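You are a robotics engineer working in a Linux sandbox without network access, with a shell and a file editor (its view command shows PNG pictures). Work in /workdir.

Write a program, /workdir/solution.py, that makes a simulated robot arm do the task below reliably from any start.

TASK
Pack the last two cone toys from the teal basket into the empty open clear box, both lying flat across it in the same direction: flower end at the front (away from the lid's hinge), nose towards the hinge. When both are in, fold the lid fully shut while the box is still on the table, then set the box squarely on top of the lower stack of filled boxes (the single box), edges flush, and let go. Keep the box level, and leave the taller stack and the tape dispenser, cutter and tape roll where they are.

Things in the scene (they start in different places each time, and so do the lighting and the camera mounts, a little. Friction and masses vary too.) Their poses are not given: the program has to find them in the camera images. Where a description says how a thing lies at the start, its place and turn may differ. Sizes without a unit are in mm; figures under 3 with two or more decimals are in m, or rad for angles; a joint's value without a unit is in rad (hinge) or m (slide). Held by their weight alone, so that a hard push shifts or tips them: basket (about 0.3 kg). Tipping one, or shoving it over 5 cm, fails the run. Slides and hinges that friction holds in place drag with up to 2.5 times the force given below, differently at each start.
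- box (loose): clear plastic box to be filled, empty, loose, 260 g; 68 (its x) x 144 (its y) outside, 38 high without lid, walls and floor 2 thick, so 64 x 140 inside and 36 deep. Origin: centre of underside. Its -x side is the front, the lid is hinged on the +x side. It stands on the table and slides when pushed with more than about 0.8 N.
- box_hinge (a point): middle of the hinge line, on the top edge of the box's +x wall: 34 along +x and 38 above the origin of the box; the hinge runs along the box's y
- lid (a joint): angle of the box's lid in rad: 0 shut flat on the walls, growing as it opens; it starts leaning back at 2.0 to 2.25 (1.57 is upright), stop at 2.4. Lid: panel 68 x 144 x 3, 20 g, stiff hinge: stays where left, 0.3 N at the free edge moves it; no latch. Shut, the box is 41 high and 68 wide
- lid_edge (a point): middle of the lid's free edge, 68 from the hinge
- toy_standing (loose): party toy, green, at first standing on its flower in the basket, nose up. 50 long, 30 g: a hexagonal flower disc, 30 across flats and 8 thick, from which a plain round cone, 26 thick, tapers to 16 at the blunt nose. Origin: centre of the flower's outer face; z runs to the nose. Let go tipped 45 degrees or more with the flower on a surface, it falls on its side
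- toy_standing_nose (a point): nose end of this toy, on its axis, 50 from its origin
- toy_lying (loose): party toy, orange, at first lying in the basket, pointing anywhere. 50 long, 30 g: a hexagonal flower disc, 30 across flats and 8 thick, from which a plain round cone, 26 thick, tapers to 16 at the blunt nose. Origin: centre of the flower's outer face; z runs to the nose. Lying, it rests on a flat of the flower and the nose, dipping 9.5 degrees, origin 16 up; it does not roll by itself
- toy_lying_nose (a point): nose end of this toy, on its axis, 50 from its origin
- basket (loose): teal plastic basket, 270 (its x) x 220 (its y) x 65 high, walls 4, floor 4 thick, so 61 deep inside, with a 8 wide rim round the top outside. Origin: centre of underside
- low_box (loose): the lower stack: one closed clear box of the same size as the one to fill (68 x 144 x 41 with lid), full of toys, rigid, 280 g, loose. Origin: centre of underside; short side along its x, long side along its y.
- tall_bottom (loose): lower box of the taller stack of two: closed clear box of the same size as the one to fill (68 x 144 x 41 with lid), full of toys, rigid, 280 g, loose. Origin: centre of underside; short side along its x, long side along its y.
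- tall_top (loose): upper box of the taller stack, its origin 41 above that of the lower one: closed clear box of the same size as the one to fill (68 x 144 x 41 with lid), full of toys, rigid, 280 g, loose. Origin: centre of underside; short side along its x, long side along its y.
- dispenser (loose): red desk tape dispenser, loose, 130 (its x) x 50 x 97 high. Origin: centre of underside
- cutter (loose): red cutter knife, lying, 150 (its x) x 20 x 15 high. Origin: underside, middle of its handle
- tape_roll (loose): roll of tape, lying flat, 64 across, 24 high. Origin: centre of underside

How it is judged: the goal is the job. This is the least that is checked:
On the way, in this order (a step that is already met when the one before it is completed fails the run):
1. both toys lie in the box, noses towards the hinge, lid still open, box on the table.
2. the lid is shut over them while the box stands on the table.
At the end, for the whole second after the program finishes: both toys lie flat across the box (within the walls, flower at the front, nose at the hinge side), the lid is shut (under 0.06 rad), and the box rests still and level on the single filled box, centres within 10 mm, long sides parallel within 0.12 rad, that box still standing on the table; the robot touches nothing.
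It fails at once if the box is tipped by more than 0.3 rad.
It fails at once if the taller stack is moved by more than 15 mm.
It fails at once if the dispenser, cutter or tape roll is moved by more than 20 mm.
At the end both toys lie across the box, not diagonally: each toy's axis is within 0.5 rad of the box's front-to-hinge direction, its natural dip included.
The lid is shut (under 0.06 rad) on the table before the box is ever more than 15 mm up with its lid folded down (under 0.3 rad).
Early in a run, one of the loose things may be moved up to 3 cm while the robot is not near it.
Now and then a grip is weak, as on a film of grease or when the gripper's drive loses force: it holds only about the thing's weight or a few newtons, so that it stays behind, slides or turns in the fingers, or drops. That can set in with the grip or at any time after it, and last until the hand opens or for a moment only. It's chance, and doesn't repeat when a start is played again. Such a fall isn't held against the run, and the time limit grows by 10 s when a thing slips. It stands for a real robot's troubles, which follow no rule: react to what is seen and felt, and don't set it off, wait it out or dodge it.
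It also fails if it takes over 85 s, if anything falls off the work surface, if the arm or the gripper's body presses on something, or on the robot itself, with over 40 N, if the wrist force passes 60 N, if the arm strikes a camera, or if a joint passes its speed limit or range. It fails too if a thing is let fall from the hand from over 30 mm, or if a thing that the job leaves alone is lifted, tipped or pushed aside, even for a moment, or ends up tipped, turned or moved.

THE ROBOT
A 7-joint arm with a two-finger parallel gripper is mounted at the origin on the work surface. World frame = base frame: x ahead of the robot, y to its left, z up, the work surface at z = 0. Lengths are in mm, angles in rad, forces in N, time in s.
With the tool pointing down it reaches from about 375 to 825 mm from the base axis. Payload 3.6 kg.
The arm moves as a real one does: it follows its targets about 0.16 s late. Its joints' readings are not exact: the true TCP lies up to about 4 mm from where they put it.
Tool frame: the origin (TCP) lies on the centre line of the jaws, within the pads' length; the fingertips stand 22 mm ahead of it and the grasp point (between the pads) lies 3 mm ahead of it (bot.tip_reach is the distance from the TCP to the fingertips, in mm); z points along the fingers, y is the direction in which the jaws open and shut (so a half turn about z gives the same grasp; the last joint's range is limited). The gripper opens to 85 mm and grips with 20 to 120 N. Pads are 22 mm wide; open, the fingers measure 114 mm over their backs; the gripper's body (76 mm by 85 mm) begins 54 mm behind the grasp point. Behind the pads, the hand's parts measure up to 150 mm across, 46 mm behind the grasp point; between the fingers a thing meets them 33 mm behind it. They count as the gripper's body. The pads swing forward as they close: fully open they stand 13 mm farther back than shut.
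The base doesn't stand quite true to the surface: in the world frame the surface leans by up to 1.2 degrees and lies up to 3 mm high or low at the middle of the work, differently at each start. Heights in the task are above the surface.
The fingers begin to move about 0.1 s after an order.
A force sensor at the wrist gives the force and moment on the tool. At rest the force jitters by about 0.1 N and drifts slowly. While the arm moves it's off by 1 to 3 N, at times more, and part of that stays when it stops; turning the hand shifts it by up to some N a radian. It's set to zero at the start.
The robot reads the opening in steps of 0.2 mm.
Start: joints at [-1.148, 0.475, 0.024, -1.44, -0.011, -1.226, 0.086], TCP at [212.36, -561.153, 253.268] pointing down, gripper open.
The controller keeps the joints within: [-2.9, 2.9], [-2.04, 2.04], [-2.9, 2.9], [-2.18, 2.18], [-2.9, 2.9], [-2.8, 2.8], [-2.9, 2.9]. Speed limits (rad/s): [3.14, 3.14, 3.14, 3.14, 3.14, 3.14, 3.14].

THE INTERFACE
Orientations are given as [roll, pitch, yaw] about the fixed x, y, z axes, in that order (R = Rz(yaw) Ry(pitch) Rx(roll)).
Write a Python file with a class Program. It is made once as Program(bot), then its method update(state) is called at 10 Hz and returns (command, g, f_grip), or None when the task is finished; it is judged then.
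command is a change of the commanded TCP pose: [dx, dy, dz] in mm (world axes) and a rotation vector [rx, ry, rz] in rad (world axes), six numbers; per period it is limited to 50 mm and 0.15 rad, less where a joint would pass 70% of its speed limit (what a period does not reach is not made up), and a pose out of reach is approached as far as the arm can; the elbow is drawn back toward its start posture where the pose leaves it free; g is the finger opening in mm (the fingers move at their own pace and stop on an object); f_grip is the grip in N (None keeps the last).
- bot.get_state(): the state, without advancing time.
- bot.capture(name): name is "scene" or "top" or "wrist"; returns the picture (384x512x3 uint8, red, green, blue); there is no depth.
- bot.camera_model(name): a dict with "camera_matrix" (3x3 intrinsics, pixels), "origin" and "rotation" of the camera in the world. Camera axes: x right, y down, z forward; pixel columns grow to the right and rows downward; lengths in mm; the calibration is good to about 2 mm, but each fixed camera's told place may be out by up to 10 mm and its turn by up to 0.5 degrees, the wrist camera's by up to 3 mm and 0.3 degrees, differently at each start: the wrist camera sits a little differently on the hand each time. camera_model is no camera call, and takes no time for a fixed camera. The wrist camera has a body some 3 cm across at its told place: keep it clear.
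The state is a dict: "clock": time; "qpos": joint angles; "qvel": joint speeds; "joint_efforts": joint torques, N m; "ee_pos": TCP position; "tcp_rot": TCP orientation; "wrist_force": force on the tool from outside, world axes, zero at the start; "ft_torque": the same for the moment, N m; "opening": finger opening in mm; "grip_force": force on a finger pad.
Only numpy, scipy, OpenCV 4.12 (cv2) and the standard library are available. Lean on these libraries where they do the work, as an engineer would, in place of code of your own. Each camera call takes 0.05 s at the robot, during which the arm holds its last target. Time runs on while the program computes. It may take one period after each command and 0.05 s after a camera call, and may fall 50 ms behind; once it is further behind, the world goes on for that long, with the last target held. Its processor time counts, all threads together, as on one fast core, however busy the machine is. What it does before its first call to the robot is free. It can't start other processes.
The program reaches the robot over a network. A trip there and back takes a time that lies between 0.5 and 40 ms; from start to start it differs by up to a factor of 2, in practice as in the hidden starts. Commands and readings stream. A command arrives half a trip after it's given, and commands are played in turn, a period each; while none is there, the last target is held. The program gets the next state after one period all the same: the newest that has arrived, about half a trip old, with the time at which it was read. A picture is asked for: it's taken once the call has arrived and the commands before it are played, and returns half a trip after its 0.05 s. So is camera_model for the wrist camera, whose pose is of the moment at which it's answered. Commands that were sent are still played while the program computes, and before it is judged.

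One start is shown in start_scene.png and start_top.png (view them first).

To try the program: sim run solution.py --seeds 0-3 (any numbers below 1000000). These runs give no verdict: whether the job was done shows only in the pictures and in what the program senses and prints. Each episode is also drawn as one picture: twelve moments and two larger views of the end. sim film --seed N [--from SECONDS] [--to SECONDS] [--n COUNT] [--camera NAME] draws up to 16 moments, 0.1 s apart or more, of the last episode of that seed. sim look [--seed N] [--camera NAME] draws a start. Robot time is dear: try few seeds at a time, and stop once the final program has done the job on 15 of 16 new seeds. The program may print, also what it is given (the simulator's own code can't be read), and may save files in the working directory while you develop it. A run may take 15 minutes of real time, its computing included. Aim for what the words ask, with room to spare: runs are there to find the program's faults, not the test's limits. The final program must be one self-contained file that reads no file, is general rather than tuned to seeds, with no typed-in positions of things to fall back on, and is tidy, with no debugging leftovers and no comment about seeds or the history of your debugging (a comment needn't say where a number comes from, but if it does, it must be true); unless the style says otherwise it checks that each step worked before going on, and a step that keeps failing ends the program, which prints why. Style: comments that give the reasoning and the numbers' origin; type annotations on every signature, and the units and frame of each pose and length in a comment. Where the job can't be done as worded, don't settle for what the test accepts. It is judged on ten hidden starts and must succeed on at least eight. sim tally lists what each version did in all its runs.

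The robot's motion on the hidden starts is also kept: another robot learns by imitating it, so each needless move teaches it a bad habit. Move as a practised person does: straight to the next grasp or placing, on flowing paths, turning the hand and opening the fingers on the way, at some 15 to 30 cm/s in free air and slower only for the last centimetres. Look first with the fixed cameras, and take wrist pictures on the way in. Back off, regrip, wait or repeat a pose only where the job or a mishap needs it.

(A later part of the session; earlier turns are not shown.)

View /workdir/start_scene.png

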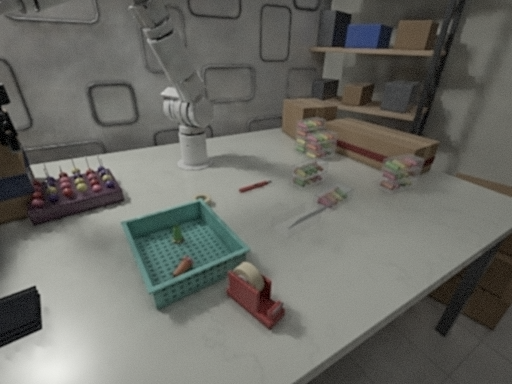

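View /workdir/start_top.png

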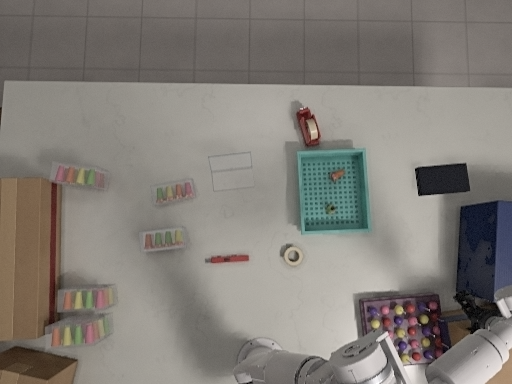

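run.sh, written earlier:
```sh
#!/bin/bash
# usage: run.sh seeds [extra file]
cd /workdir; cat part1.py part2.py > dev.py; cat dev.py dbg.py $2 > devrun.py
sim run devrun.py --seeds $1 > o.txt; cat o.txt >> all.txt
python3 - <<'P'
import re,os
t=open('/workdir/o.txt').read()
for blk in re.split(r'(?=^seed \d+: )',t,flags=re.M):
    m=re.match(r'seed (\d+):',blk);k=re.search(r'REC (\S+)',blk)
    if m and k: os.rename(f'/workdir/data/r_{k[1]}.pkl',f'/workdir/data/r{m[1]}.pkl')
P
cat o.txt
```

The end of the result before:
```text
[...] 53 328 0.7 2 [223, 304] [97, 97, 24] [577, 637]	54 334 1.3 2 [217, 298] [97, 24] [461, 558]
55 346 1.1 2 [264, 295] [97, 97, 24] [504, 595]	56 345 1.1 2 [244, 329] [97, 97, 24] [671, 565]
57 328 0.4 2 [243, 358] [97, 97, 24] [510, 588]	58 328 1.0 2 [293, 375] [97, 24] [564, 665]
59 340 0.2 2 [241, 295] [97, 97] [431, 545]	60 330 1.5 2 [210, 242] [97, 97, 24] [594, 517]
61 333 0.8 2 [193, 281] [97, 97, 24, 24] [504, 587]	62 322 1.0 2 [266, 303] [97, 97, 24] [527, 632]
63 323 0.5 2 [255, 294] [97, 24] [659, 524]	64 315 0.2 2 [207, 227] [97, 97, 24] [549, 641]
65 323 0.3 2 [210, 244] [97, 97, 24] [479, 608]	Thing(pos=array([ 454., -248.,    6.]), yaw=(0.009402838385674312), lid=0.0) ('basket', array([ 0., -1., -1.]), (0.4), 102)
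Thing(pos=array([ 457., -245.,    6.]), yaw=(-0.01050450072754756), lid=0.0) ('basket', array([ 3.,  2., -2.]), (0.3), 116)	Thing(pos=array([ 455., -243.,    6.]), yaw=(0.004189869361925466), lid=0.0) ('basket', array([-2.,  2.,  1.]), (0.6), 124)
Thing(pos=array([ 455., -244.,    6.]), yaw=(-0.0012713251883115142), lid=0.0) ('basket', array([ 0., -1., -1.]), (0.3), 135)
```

```bash
cd /workdir; cat part1.py
```

```bash
cd /workdir; cat part2.py
```

```bash
cd /workdir; cat run.sh dbg.py show.py lg.py vmax.py; wc part1.py part2.py; sim tally
```

```text
"""Pack two cone toys into the clear box, fold its lid shut and stack it on the single filled box.

The fixed cameras give the layout; the wrist camera refines each target on the way in. The wrist
camera shares the arm's errors, so what it measures is where the arm must be told to go.

The standing toy is first laid down in the basket. Held from above it could be tipped only some
60 degrees before the hand met the basket or the open lid, and at that slant it is too long to
fall flat between the box's walls.

Lengths are in mm, angles in rad, forces in N, times in s. Poses are in the world frame unless a
comment names another.
"""
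from __future__ import annotations

from dataclasses import dataclass, replace
from functools import lru_cache
from typing import Any, Callable, Generator, Optional, Sequence

import cv2
import numpy as np
from scipy.optimize import least_squares, minimize
from scipy.spatial import cKDTree
from scipy.spatial.transform import Rotation

Array = np.ndarray
Steps = Generator[None, None, Any]  # a piece of the job; each yield lets one control period pass

# ---- The things (mm, from the task's description) ----
BOX_HALF = np.array([34.0, 72.0])  # box frame: x from the front to the hinge, y along the hinge
WALL_TOP, BOX_HEIGHT, BOX_WALL, LID_WIDTH = 38.0, 41.0, 2.0, 68.0
BASKET_HALF = np.array([135.0, 110.0])
BASKET_HEIGHT, BASKET_WALL, BASKET_RIM = 65.0, 4.0, 8.0
TOY_LENGTH, FLOWER_THICK = 50.0, 8.0
FLOWER_RADIUS = 16.2  # between the hexagon's flats (15) and its corners (17.3)
TOY_DIP = np.radians(9.5)
TOY_AXIS_UP = 16.0 - TOY_LENGTH / 2 * np.sin(TOY_DIP)  # a lying toy's middle above its support
DISPENSER_HEIGHT, TAPE_HEIGHT = 97.0, 24.0

# ---- The robot (from its description) ----
PERIOD = 0.1
TIP_REACH = 22.0  # mm from the TCP to the shut fingertips
START_TCP, START_YAW = np.array([212.36, -561.153, 253.268]), -1.209  # the first target; yaw from the start joints
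SHOULDER_HEIGHT, WRIST_TO_TCP = 248.0, 294.5  # mm, fitted to the joint readings
WRIST_SPAN = (418.0, 880.0)  # mm from shoulder to wrist with the elbow at its limit, and nearly straight
YAW_RANGE = 2.82  # rad that the last joint may turn either way; its limit is 2.9

# ---- Their looks (measured in the cameras' pictures) ----
HOLE_PITCH = 17.5  # mm between the holes in the basket's floor
BAR_INSET = 1.5  # mm from a lid's outline to the middle of its bluish frame
ROW_HEIGHT = 22.0  # mm above a filled box's underside at which its toys' colours are seen
PALM_ROW = 355  # the palm fills the wrist picture below this row
# OpenCV hue from and to (0 to 180), and least saturation. Glare pales the basket. From far above, the
# standing toy's green blurs with its flower into olive.
COLOURS = {"orange": (5, 17, 50), "green": (36, 73, 50), "teal": (77, 98, 32), "olive": (18, 75, 40)}

# ---- Choices ----
FAST, ACCELERATION, RAMP = 300.0, 1000.0, 0.55  # mm/s, mm/s^2, and s to get up to speed
TURN_RATE, JOINT_RATE = 1.42, 1.8  # rad/s of the hand and of a joint; the controller cuts at 1.5 and 2.2
CREEP = 10.0  # mm/s when feeling for contact: the arm gives about 9 N per mm, and answers 0.2 s late
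TRAVEL_HEIGHT = 125.0  # mm, fingertips over the table: a held toy clears the lid (106) and all else
TOY_OPENING, TOY_GRIP, BOX_GRIP = 50.0, 25.0, 40.0  # mm, N, N
TIP_CLEARANCE = 5.0  # mm from the fingertips to the floor; a lying toy's axis is 12 up
SLOT = 30.0  # mm either side of the box's middle: room for the fingers, and the box stays balanced
TIP_FROM, TIP_TO = -0.5, 0.55  # rad of hand pitch: tips the toy by 60 degrees; 45 makes it fall
ATTEMPTS = 4


# ------------------------------------------------------------------------------------ geometry
def wrap(angle: float) -> float:
    """The same angle within -pi..pi."""
    return (angle + np.pi) % (2 * np.pi) - np.pi


def heading(yaw: float) -> Array:
    """The level unit vector at `yaw` from the x axis."""
    return np.array([np.cos(yaw), np.sin(yaw), 0.0])


def turn_z(yaw: float) -> Array:
    """Rotation matrix about z."""
    c, s = np.cos(yaw), np.sin(yaw)
    return np.array([[c, -s, 0.0], [s, c, 0.0], [0.0, 0.0, 1.0]])


def up(height: float) -> Array:
    """A vertical offset in mm."""
    return np.array([0.0, 0.0, height])


def rectangle(half: Array, height: float) -> Array:
    """Corners (mm, a thing's own frame) of a level rectangle with half sides `half`."""
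    return np.array([[sx * half[0], sy * half[1], height] for sx, sy in ((-1, -1), (1, -1), (1, 1), (-1, 1))])


def sides(corners: Array) -> Array:
    """The two ends of each side of a polygon."""
    return np.stack([corners, np.roll(corners, -1, axis=0)], axis=1)


@dataclass
class Thing:
    """A thing that stands level: centre of its underside (mm, world), yaw and lid angle (rad)."""
    pos: Array
    yaw: float
    lid: float = 0.0

    def to_world(self, local: Sequence | Array) -> Array:
        """Points in the thing's frame -> world (mm)."""
        return self.pos + np.asarray(local) @ turn_z(self.yaw).T

    def to_local(self, points: Array) -> Array:
        """World points -> the thing's frame (mm)."""
        return (points - self.pos) @ turn_z(self.yaw)

    def covers(self, point: Array, half: Array) -> bool:
        """Whether a world point is over the footprint with half sides `half` (mm)."""
        return bool(np.all(np.abs(self.to_local(point)[:2]) < half))


@dataclass
class Toy:
    """A toy: middle of its axis (mm, world), and the yaw (rad) its nose points along if it lies."""
    middle: Array
    yaw: float
    standing: bool

    def axis(self) -> Array:
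        """Unit vector from flower to nose (world)."""
        return up(1.0) if self.standing else np.cos(TOY_DIP) * heading(self.yaw) - up(np.sin(TOY_DIP))

    def support(self) -> float:
        """Height (mm, world) of what it rests on."""
        return self.middle[2] - (TOY_LENGTH / 2 if self.standing else TOY_AXIS_UP)


@dataclass
class Block:
    """An obstacle: an upright cuboid at `place`, with half sides and a height above its origin (mm)."""
    place: Thing
    half: Array
    height: float

    def corners(self) -> Array:
        """Its eight corners (mm, world)."""
        return self.place.to_world(np.vstack([rectangle(self.half, 0.0), rectangle(self.half, self.height)]))

    def distance(self, points: Array) -> float:
        """How near (mm) the nearest of some world points comes; negative inside."""
        local = self.place.to_local(points)
        return float(np.maximum((np.abs(local[:, :2]) - self.half).max(axis=1), local[:, 2] - self.height).min())


def container(thing: Thing, inner: Array, wall: float, height: float, point: Array) -> list[Block]:
    """An open container as an obstacle to work at `point`: four walls from within, one solid from outside."""
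    if not thing.covers(point, inner):
        return [Block(thing, inner + wall, height)]
    return [Block(Thing(thing.to_world(np.r_[side * (inner + 10), 0.0]), thing.yaw), np.where(side, 10.0, inner + 20), height)
            for side in np.array([[1, 0], [-1, 0], [0, 1], [0, -1]])]


def in_work_area(point: Array) -> bool:
    """Whether a world point is ahead of the robot and about within its reach."""
    return 330 < np.hypot(point[0], point[1]) < 950 and abs(np.arctan2(point[1], point[0])) < 1.05


class Surface:
    """The table's plane in the world frame, estimated from measured heights (a Kalman filter)."""

    def __init__(self, middle: Array) -> None:
        self.middle = middle[:2].copy()  # mm, world: the middle of the work
        self.plane = np.zeros(3)  # height there (mm) and slopes along x and y
        self.spread = np.diag([3.0, 0.012, 0.012]) ** 2  # stated limits: 3 mm and 0.021 rad

    def height(self, point: Array) -> float:
        """The table's height (mm) under a world point."""
        return float(np.r_[1.0, point[:2] - self.middle] @ self.plane)

    def learn(self, point: Array) -> None:
        """Take in a world point (mm) measured on the table, good to about 1 mm."""
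        row = np.r_[1.0, point[:2] - self.middle]
        self.spread[0, 0] += 2.0  # the arm's own error changes with its pose, so the newest measurement counts most
        gain = self.spread @ row / (row @ self.spread @ row + 1.0)
        self.plane += gain * (point[2] - row @ self.plane)
        self.spread -= np.outer(gain, row @ self.spread)


def hand_parts(opening: float) -> list[Array]:
    """Corners (mm, tool frame) of convex parts that enclose the hand; sizes from its description."""
    def slab(half_x: float, y_from: float, y_to: float, z: float) -> list[list[float]]:
        return [[x, y, z] for x in (-half_x, half_x) for y in (y_from, y_to)]

    tip, pad = TIP_REACH - tip_setback(opening), opening / 2
    finger = [np.array(slab(11, pad, pad + 8, tip) + slab(11, pad, pad + 15, tip - 37)),
              np.array(slab(14, pad, pad + 15, tip - 30) + slab(19, pad + 5, pad + 32, -43) + slab(19, 5, 60, -75))]
    body = np.array(slab(38, -42.5, 42.5, -51) + slab(38, -42.5, 42.5, -130))
    return finger + [part * [1, -1, 1] for part in finger] + [body]


def tip_setback(opening: float) -> float:
    """How far (mm) the pads stand back from where they are when shut: on an arc, 13 when fully open."""
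    return 13.0 * (max(opening - 10.0, 0.0) / 75.0) ** 2


# ---------------------------------------------------------------------------------- perception
class View:
    """A picture with its camera's pose (origin in mm and axes, world) and its colour masks."""

    def __init__(self, image: Array, matrix: Array, origin: Array, axes: Array) -> None:
        self.image, self.matrix, self.origin, self.axes = image, matrix, origin, axes
        self.smooth = cv2.GaussianBlur(image, (0, 0), 0.8)
        self.hue, self.sat, self.val = cv2.split(cv2.cvtColor(self.smooth, cv2.COLOR_RGB2HSV))
        self.hidden = np.zeros(image.shape[:2], bool)  # pixels to ignore, such as those the hand may cover
        # The table and the clear boxes stay under a saturation of 35; the toys are over 70.
        self.coloured = (self.sat > 50) & (self.val > 45)

    def mask(self, colour: str) -> Array:
        """Pixels of one of the COLOURS."""
        low, high, saturation = COLOURS[colour]
        return (self.hue >= low) & (self.hue <= high) & (self.sat > saturation) & (self.val > 35)

    def project(self, points: Array) -> Array:
        """World points (mm) -> pixels (column, row)."""
        rays = (points - self.origin) @ self.axes @ self.matrix.T
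        return rays[..., :2] / np.maximum(rays[..., 2:], 1.0)

    def on_level(self, pixels: Array, height: float) -> Array:
        """Pixels -> the world points (mm) they show if those are at `height`."""
        pixels = np.asarray(pixels, float)
        rays = np.concatenate([pixels, np.ones_like(pixels[..., :1])], -1) @ np.linalg.inv(self.matrix).T @ self.axes.T
        return self.origin + rays * (height - self.origin[2]) / rays[..., 2:]

    def scale(self, point: Array) -> float:
        """Pixels per mm at a world point."""
        return self.matrix[0, 0] / float((point - self.origin) @ self.axes[:, 2])

    def region(self, corners: Array, margin: int) -> Array:
        """The pixels that a convex thing with these world corners (mm) covers, and `margin` pixels round them."""
        hull = cv2.convexHull(np.int32(np.clip(self.project(corners), -4000, 4000)))
        covered = cv2.fillConvexPoly(np.zeros(self.hidden.shape, np.uint8), hull, 1)
        return cv2.polylines(covered, [hull], True, 1, 2 * margin + 1) > 0

    def hide(self, corners: Array, margin: int) -> None:
        """Leave a region out of all further searches in this view."""
        self.hidden |= self.region(corners, margin)

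    def outline(self, blob: Array) -> Array:
        """Up to about 150 pixels of a blob's outer contour, less those where the view is cut off."""
        contours, _ = cv2.findContours(blob.astype(np.uint8), cv2.RETR_EXTERNAL, cv2.CHAIN_APPROX_NONE)
        points = np.concatenate(contours)[:, 0]
        inner = np.all((points > 1) & (points < np.array(blob.shape[::-1]) - 2), axis=1)
        points = points[inner & ~morph(self.hidden, cv2.MORPH_DILATE, 5)[points[:, 1], points[:, 0]]]
        return points[::len(points) // 150 + 1].astype(float)


def sample(picture: Array, pixels: Array) -> Array:
    """Bilinear samples of a float picture at (..., 2) pixels; zero outside it."""
    grid = pixels.astype(np.float32).reshape(-1, pixels.shape[-2], 2)
    return cv2.remap(picture, grid, None, cv2.INTER_LINEAR).reshape(pixels.shape[:-1] + picture.shape[2:])


def tint(colours: Array) -> Array:
    """Red, green and blue as shares of their sum; the offset quietens noise in dark pixels."""
    return (colours + 8.0) / (colours + 8.0).sum(axis=-1, keepdims=True)


def morph(mask: Array, operation: int, size: int) -> Array:
    """A morphological operation on a mask, with a round kernel `size` pixels across."""
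    kernel = cv2.getStructuringElement(cv2.MORPH_ELLIPSE, (size, size))
    return cv2.morphologyEx(mask.astype(np.uint8), operation, kernel) > 0


def blobs(mask: Array, least: float) -> list[Array]:
    """The mask's connected parts of at least `least` pixels, largest first."""
    count, labels, stats, _ = cv2.connectedComponentsWithStats(mask.astype(np.uint8))
    order = sorted(range(1, count), key=lambda i: -stats[i, cv2.CC_STAT_AREA])
    return [labels == i for i in order if stats[i, cv2.CC_STAT_AREA] >= least]


def pixels_of(mask: Array) -> Array:
    """The (column, row) of each set pixel."""
    return cv2.findNonZero(mask.astype(np.uint8))[:, 0].astype(float)


def footprint(points: Array) -> tuple[Thing, Array]:
    """Smallest rectangle round level world points: its pose, x along the long side, and half sides (mm)."""
    (x, y), (a, b), degrees = cv2.minAreaRect(points[:, :2].astype(np.float32))
    yaw = np.radians(degrees) + (0.0 if a >= b else np.pi / 2)
    return Thing(np.array([x, y, 0.0]), wrap(2 * yaw) / 2), np.array([max(a, b), min(a, b)]) / 2


def hull_distance(corners: Array, pixels: Array) -> Array:
    """Signed distance (pixels, outside positive) from the convex hull of `corners`."""
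    hull = corners[cv2.convexHull(corners.astype(np.float32), returnPoints=False)[:, 0]]
    edges = np.roll(hull, -1, axis=0) - hull
    normals = edges[:, ::-1] * [1, -1] / (np.linalg.norm(edges, axis=1, keepdims=True) + 1e-9)
    return (pixels @ normals.T - np.sum(hull * normals, axis=1)).max(axis=1)


def fit_basket(view: View, guess: Optional[Thing]) -> Optional[Thing]:
    """Fit the basket's silhouette to the teal area. The height is the guess's, or else zero."""
    parts = blobs(morph(view.mask("teal"), cv2.MORPH_CLOSE, 5), 2000)
    if not parts:
        return None
    if guess is None:
        guess = footprint(view.on_level(pixels_of(parts[0]), BASKET_HEIGHT))[0]
    outline = view.outline(parts[0])
    corners = np.vstack([rectangle(BASKET_HALF + BASKET_RIM, BASKET_HEIGHT), rectangle(BASKET_HALF, 0.0)])
< truncated lines 308-335 >
...]) * HOLE_PITCH / pitch


def toy_parts(middle: Array, axis: Array) -> tuple[Array, Array]:
    """Points (mm) round the ends of a toy's two convex parts, flower and cone."""
    side = np.cross(axis, up(1.0)) if abs(axis[2]) < 0.99 else heading(0.0)
    side = side / np.linalg.norm(side)
    angles = np.linspace(0, 2 * np.pi, 16, endpoint=False)[:, None]
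    ring = np.cos(angles) * side + np.sin(angles) * np.cross(axis, side)
    rings = [middle + (along - TOY_LENGTH / 2) * axis + radius * ring for along, radius in
             ((0.0, FLOWER_RADIUS), (FLOWER_THICK, FLOWER_RADIUS), (FLOWER_THICK, 13.0), (TOY_LENGTH, 8.0))]
    return np.vstack(rings[:2]), np.vstack(rings[2:])


def find_toy(view: View, colour: str, support: Callable[[Array], float],
             allowed: Callable[[Array], bool]) -> Optional[Toy]:
    """The toy that makes the largest patch of `colour` at an allowed place.

    `support` gives the height (mm) of what a toy would rest on at a world point.
    """
    _, labels, stats, centres = cv2.connectedComponentsWithStats((view.mask(colour) & ~view.hidden).astype(np.uint8))
    areas = stats[:, cv2.CC_STAT_AREA]
    for label in [i for i in np.argsort(-areas) if i and areas[i] >= 8]:
        pixel = centres[label]
        floor = support(view.on_level(pixel, 20.0))
        spot = view.on_level(pixel, floor + 20.0)
        scale = view.scale(spot)
        if 120 < areas[label] / scale ** 2 < 1800 and allowed(spot):  # mm^2; a cone's side is 880
            break
    else:
        return None

    # The toy is what differs in tint from the ground round it; shadows differ in brightness only.
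    cone = labels == label
    nearby = cv2.circle(np.zeros(cone.shape, np.uint8), np.int32(pixel), int(45 * scale), 1, -1) > 0
    tints = tint(view.smooth[nearby])
    differs = np.linalg.norm(tints - np.median(tints[~view.hidden[nearby]], axis=0), axis=1)
    body = np.zeros_like(cone)
    body[nearby] = differs > max(0.04, 0.4 * np.median(differs[cone[nearby]]))
    body = morph(body & ~view.mask("teal") & ~view.hidden | cone, cv2.MORPH_CLOSE, int(1.5 * scale) * 2 + 1)
    body = max(blobs(body, 8), key=lambda blob: np.count_nonzero(blob & cone))

    # Rough pose: the patch's long axis. Either cone is more green than blue, the pink flower less.
    points = view.on_level(pixels_of(body), floor + TOY_AXIS_UP)
    spreads, axes = np.linalg.eigh(np.cov(points[:, :2].T))
    along = (points - points.mean(axis=0))[:, :2] @ axes[:, 1]
    nose = axes[:, 1] * np.sign(along @ (tint(view.smooth[body]) @ [0, 1, -1]))
    yaw = float(np.arctan2(nose[1], nose[0]))
    if scale < 0.6:  # too few pixels for a silhouette
        return Toy(points.mean(axis=0), yaw, spreads[1] < 2.2 * spreads[0])

    outline = view.outline(body)
    if len(outline) < 20:
        return None

    def posed(p: Array, standing: bool) -> Toy:
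        return Toy(np.r_[p[:2], floor + (TOY_LENGTH / 2 if standing else TOY_AXIS_UP)], wrap(p[2] / 25), standing)

    def misfit(p: Array, standing: bool) -> Array:
        toy = posed(p, standing)
        distances = [hull_distance(view.project(part), outline) for part in toy_parts(toy.middle, toy.axis())]
        # The cone's colour is centred a little towards the nose; this also holds a half hidden toy in place.
        centring = view.project(toy.middle + 3.0 * toy.axis()) - pixel
        return np.r_[np.minimum(*distances) + 0.5, 0.5 * centring] / scale  # contours run half a pixel inside

    fits = [(least_squares(misfit, np.r_[spot[:2], 25 * start], args=(standing,), loss="soft_l1", max_nfev=12,
                           ftol=1e-3), standing) for start, standing in ((yaw, False), (yaw + np.pi, False), (0.0, True))]
    best, standing = min(fits, key=lambda fit: fit[0].cost)
    DEBUG.append(([round(float(f[0].cost),1) for f in fits],float(np.median(np.abs(best.fun)).round(2))))
    return posed(best.x, standing) if np.median(np.abs(best.fun)) < 2.0 else None


def lid_bars(lid: float) -> Array:
    """Ends (4 x 2 x 3, mm, box frame) of the lid frame's bars: free edge, side, hinge, side."""
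    out, normal = np.array([-np.cos(lid), 0.0, np.sin(lid)]), np.array([np.sin(lid), 0.0, np.cos(lid)])
    hinge = np.array([BOX_HALF[0], 0.0, WALL_TOP]) + (BOX_HEIGHT - WALL_TOP) / 2 * normal
    along = np.array([0.0, BOX_HALF[1] - BAR_INSET, 0.0])
    near, far = hinge + BAR_INSET * out, hinge + (LID_WIDTH - BAR_INSET) * out
    return sides(np.array([far - along, far + along, near + along, near - along]))


def along_bars(bars: Array, count: int) -> Array:
    """`count` evenly spread points on each bar, short of its ends (bars x count x 3)."""
    share = np.linspace(0.06, 0.94, count)[:, None]
    return bars[:, :1] * (1 - share) + bars[:, 1:] * share


def find_open_box(view: View) -> Optional[Thing]:
    """Find the empty box in the top view, where its rim and its open lid are thin dark lines."""
    darkness = -np.log(view.image.astype(np.float32).mean(axis=2) + 4)
    lines = np.minimum(cv2.morphologyEx(darkness, cv2.MORPH_TOPHAT, np.ones((5, 5), np.uint8)), 0.12)
    clutter = morph(view.coloured | (view.val < 60), cv2.MORPH_DILATE, 11)
    lines = cv2.GaussianBlur(np.where(clutter, 0, lines).astype(np.float32), (0, 0), 0.8)
    lines -= cv2.blur(lines, (9, 9))
    rim = sides(rectangle(BOX_HALF - 1, WALL_TOP))[[0, 2, 3]]  # the lid's frame covers the hinge side
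    weights = np.repeat([1.0, 0.4, 1.0, 0.4, 0.3, 0.3, 0.4], 24)  # by each line's length and how well it shows

    def model(box: Thing) -> Array:
        return view.project(box.to_world(along_bars(np.vstack([lid_bars(box.lid), rim]), 24).reshape(-1, 3)))

    # Coarse: slide the outline, drawn as it looks at the middle of the arm's reach, over the picture.
    middle, half = np.array([600.0, 0.0, 0.0]), 36
    anchor = view.project(middle + up(WALL_TOP))
    columns, rows = np.meshgrid(np.arange(lines.shape[1]), np.arange(lines.shape[0]))
    places = view.on_level(np.dstack([columns, rows]), WALL_TOP)
    reachable = (np.abs(np.hypot(places[..., 0], places[..., 1]) - 600) < 250) & (places[..., 0] > 300)
    left, top, width, height = cv2.boundingRect(reachable.astype(np.uint8))
    window = np.s_[top:top + height, left:left + width]
    soft, found = cv2.GaussianBlur(lines, (0, 0), 0.8)[window], []
    for yaw in np.arange(-1.0, 1.01, 0.09):  # the hinge is on the far side
        for lid in (2.0, 2.17, 2.34):  # wider than the stated range, to cover the perspective elsewhere
            kernel = np.zeros((2 * half + 1, 2 * half + 1), np.float32)
            dots = np.rint(model(Thing(middle, yaw, lid)) - anchor).astype(int) + half
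            np.add.at(kernel, (dots[:, 1], dots[:, 0]), weights)
            _, score, _, (u, v) = cv2.minMaxLoc(cv2.filter2D(soft, -1, kernel) * reachable[window])
            found.append((score, np.r_[places[window][v, u, :2], 70 * yaw, 70 * lid]))

    def posed(p: Array) -> Thing:
        return Thing(np.r_[p[:2], 0.0], p[2] / 70, p[3] / 70)

    def weakness(p: Array) -> float:
        return -float(sample(lines, model(posed(p))) @ weights / weights.sum())

    # Fine: climb from the best few.
    best = min((minimize(weakness, start, method="Nelder-Mead", options={
        "initial_simplex": start + np.vstack([np.zeros(4), 3 * np.eye(4)]), "maxfev": 60})
        for _, start in sorted(found, key=lambda f: -f[0])[:4]), key=lambda fit: fit.fun)
    box = posed(best.x)
    top=max(found,key=lambda f:f[0]); DEBUG.append((round(-best.fun,3),round(max([f[0] for f in found if np.linalg.norm(f[1][:2]-best.x[:2])>15]+[0])/top[0],2)))
    return replace(box, lid=float(np.clip(box.lid, 2.0, 2.25))) if -best.fun > 0.008 else None  # bare table: 0.004


def find_things(top: View, basket: Thing) -> tuple[list[Array], list[Block]]:
    """What else is within reach in the top view: the pixels of each row of boxed toys, and the desk things."""
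    tints = tint(top.smooth.astype(np.float32))
    tints -= np.median(tints[::4, ::4], axis=(0, 1))  # the table fills most of the view
    greenish = tints[..., 1] - tints[..., 0] > 0.025
    tinted = (np.linalg.norm(tints, axis=2) > 0.028) & ~morph(top.mask("teal"), cv2.MORPH_DILATE, 7)
    tinted &= ~top.region(Block(basket, BASKET_HALF + BASKET_RIM, BASKET_HEIGHT).corners(), 3)
    # The red things are left out at first, so that a cutter next to a row does not merge with it.
    red = sum(blobs(top.coloured & (top.sat > 95) & ((top.hue < 5) | (top.hue > 173)), 110), np.zeros_like(tinted))
    rows, desk = [], []
    for blob in blobs(morph(tinted & ~morph(red, cv2.MORPH_DILATE, 7), cv2.MORPH_CLOSE, 7), 150):
        place, half = footprint(top.on_level(pixels_of(blob), ROW_HEIGHT))
        if in_work_area(place.pos) and 48 < half[0] < 85 and 16 < half[1] < 42 and np.sum(blob & greenish) > 20:
            rows.append(pixels_of(blob))
            tinted &= ~morph(blob, cv2.MORPH_DILATE, 5)
    for blob in blobs(morph(morph(tinted, cv2.MORPH_OPEN, 3), cv2.MORPH_CLOSE, 5), 110):
        place, half = footprint(top.on_level(pixels_of(blob), ROW_HEIGHT))
        if in_work_area(place.pos) and half[0] < 90:  # only the dispenser is both long and wide
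            desk.append(Block(place, half, DISPENSER_HEIGHT if half[0] > 45 and half[1] > 22 else TAPE_HEIGHT))
    return rows, desk


def row_pose(top: View, pixels: Array, layer: int) -> Thing:
    """The stack whose top row of toys covers these pixels, if `layer` boxes are under the top one."""
    place = footprint(top.on_level(pixels, layer * BOX_HEIGHT + ROW_HEIGHT))[0]
    return Thing(place.pos, wrap(2 * place.yaw - np.pi) / 2)


def sort_stacks(top: View, scene: View, rows: list[Array], box: Thing) -> tuple[Thing, Thing]:
    """Of the two rows nearest to the open box, the single filled box and the taller stack."""
    pair = sorted(rows, key=lambda row: np.linalg.norm(top.on_level(row.mean(axis=0), BOX_HEIGHT) - box.pos))[:2]
    chroma = [cv2.GaussianBlur(cv2.cvtColor(view.image, cv2.COLOR_RGB2LAB)[..., 1:].astype(np.float32), (0, 0), 1.0)
              for view in (top, scene)]
    shifts = np.mgrid[-4:5, -4:5].reshape(2, -1).T[:, None]  # pixels: the cameras' stated errors

    def mismatch(pixels: Array, layer: int) -> float:
        """How badly the colours seen from above match the side view if the row is in this layer."""
        there = sample(chroma[1], scene.project(top.on_level(pixels, layer * BOX_HEIGHT + ROW_HEIGHT)) + shifts)
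        here = sample(chroma[0], pixels)
        there, here = there - there.mean(axis=1, keepdims=True), here - here.mean(axis=0)
        return -float(np.max(np.sum(there * here, axis=(1, 2)) / np.linalg.norm(there, axis=(1, 2)) / np.linalg.norm(here)))

    low, tall = min((pair, pair[::-1]), key=lambda order: mismatch(order[0], 0) + mismatch(order[1], 1))
    DEBUG.append([round(mismatch(p,l),2) for p in (low,tall) for l in (0,1)])
    return row_pose(top, low, 0), row_pose(top, tall, 1)
DEBUG=[]

def lid_frames(view: View) -> Array:
    """How much each pixel looks like a lid's frame: a bluish line, which no shadow or clear wall is."""
    red, green, blue = cv2.split(np.log(cv2.GaussianBlur(view.image.astype(np.float32), (0, 0), 1.0) + 4))
    bluish, greenish = blue - red, green - (red + blue) / 2
    table = (~view.hidden & ~view.coloured)[::4, ::4]
    bluish, greenish = (part - np.median(part[::4, ::4][table]) for part in (bluish, greenish))
    other = view.hidden | morph((bluish < -0.05) | (np.abs(greenish) > 0.055) | (view.val < 45), cv2.MORPH_DILATE, 7)
    # A line stands out from the plain pixels round it. Toys are left out, or the gaps between them would count.
    kernel = np.ones((21, 21), np.uint8)
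    ground = cv2.dilate(np.where(other, np.float32(-1), cv2.erode(np.where(other, np.float32(1), bluish), kernel)), kernel)
    lines = np.clip(bluish - np.maximum(ground, 0), 0, 0.2)
    return cv2.GaussianBlur(np.where(other, np.float32(0), lines), (0, 0), 1.5)


def fit_box(view: View, guess: Thing, reach: float, lids: Sequence[float] = ()) -> Optional[Thing]:
    """Fit a box by its lid's frame in a wrist view, up to `reach` mm from the guess.

    The lid's angle is searched among `lids` and then refined; without them it stays the guess's.
    """
    frames = lid_frames(view)
    soft = np.sqrt(cv2.GaussianBlur(frames, (0, 0), 2.5))  # the root favours many bars over one strong one
    steps = np.arange(-reach, reach + 1, 3.0)
    shifts = np.stack(np.meshgrid(steps, steps, [0.0]), -1).reshape(-1, 1, 3)
    found = []
    for lid in lids or (guess.lid,):
        for turn in np.arange(-2, 3) * 0.06:
            box = Thing(guess.pos, guess.yaw + turn, lid)
            scores = sample(soft, view.project(box.to_world(along_bars(lid_bars(lid), 10).reshape(-1, 3)) + shifts)).sum(1)
            found.append((scores.max(), replace(box, pos=box.pos + shifts[scores.argmax(), 0])))
    start = max(found, key=lambda f: f[0])[1]

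    def posed(p: Array) -> Thing:
        return Thing(start.pos + p[:3], start.yaw + p[3] / 70, start.lid + (p[4] / 70 if len(lids) else 0.0))

    def points(p: Array) -> Array:
        box = posed(p)
        return view.project(box.to_world(along_bars(lid_bars(box.lid), 24)))

    p = np.zeros(5)
    for width in (14, 7, 5):  # pixels searched across each bar, in 6 stretches of 4 points
        dots = points(p)
        across = (dots[:, -1] - dots[:, 0])[:, ::-1] * [1, -1]
        across = (across / np.linalg.norm(across, axis=1, keepdims=True))[:, None]
        offsets = np.arange(-width, width + 0.1, 0.5)
        profiles = sample(frames, dots[:, :, None] + offsets[:, None] * across[:, :, None])
        profiles = np.median(profiles.reshape(4, 6, 4, -1), axis=2)
        peaks = profiles.max(axis=2)
        crest = np.maximum(profiles - 0.7 * peaks[..., None], 0) + 1e-9
        centres = np.sum(dots.reshape(4, 6, 4, 2).mean(2) * across, -1) + (crest @ offsets) / crest.sum(2)
        strong = max(np.sort(peaks, axis=None)[-4], 0.02)  # with the light a frame gives 0.02 to 0.08, noise 0.003
        faintest = (0.15 if start.lid > 1 else 0.33) * strong  # an open lid's hinge bar is faint but fixes its angle
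        seen = (peaks > max(faintest, 0.006)) & (np.abs(offsets[profiles.argmax(2)]) < width)
        weight = np.sqrt(np.minimum(peaks / strong, 1.0))[seen]

        def misfit(q: Array) -> Array:
            apart = np.sum(points(q).reshape(4, 6, 4, 2).mean(2) * across, -1) - centres
            return np.r_[weight * apart[seen], q * [0.02, 0.02, 0.1, 0.02, 0.02]]

        fit = least_squares(misfit, p, loss="soft_l1", f_scale=0.7, max_nfev=8, ftol=1e-3)
        p = fit.x
    agreed = np.zeros_like(seen)
    agreed[seen] = np.abs(fit.fun[:-5] / weight) < 2.0
    DEBUG.append((agreed.sum(1),peaks.round(2).max(1),round(float(np.abs(fit.fun).mean()),2)))
    bars = agreed.sum(axis=1)  # three bars fix the pose; one of them is then a short one
    return posed(p) if bars.sum() >= 8 and np.count_nonzero(bars >= 2) >= 3 else None
```

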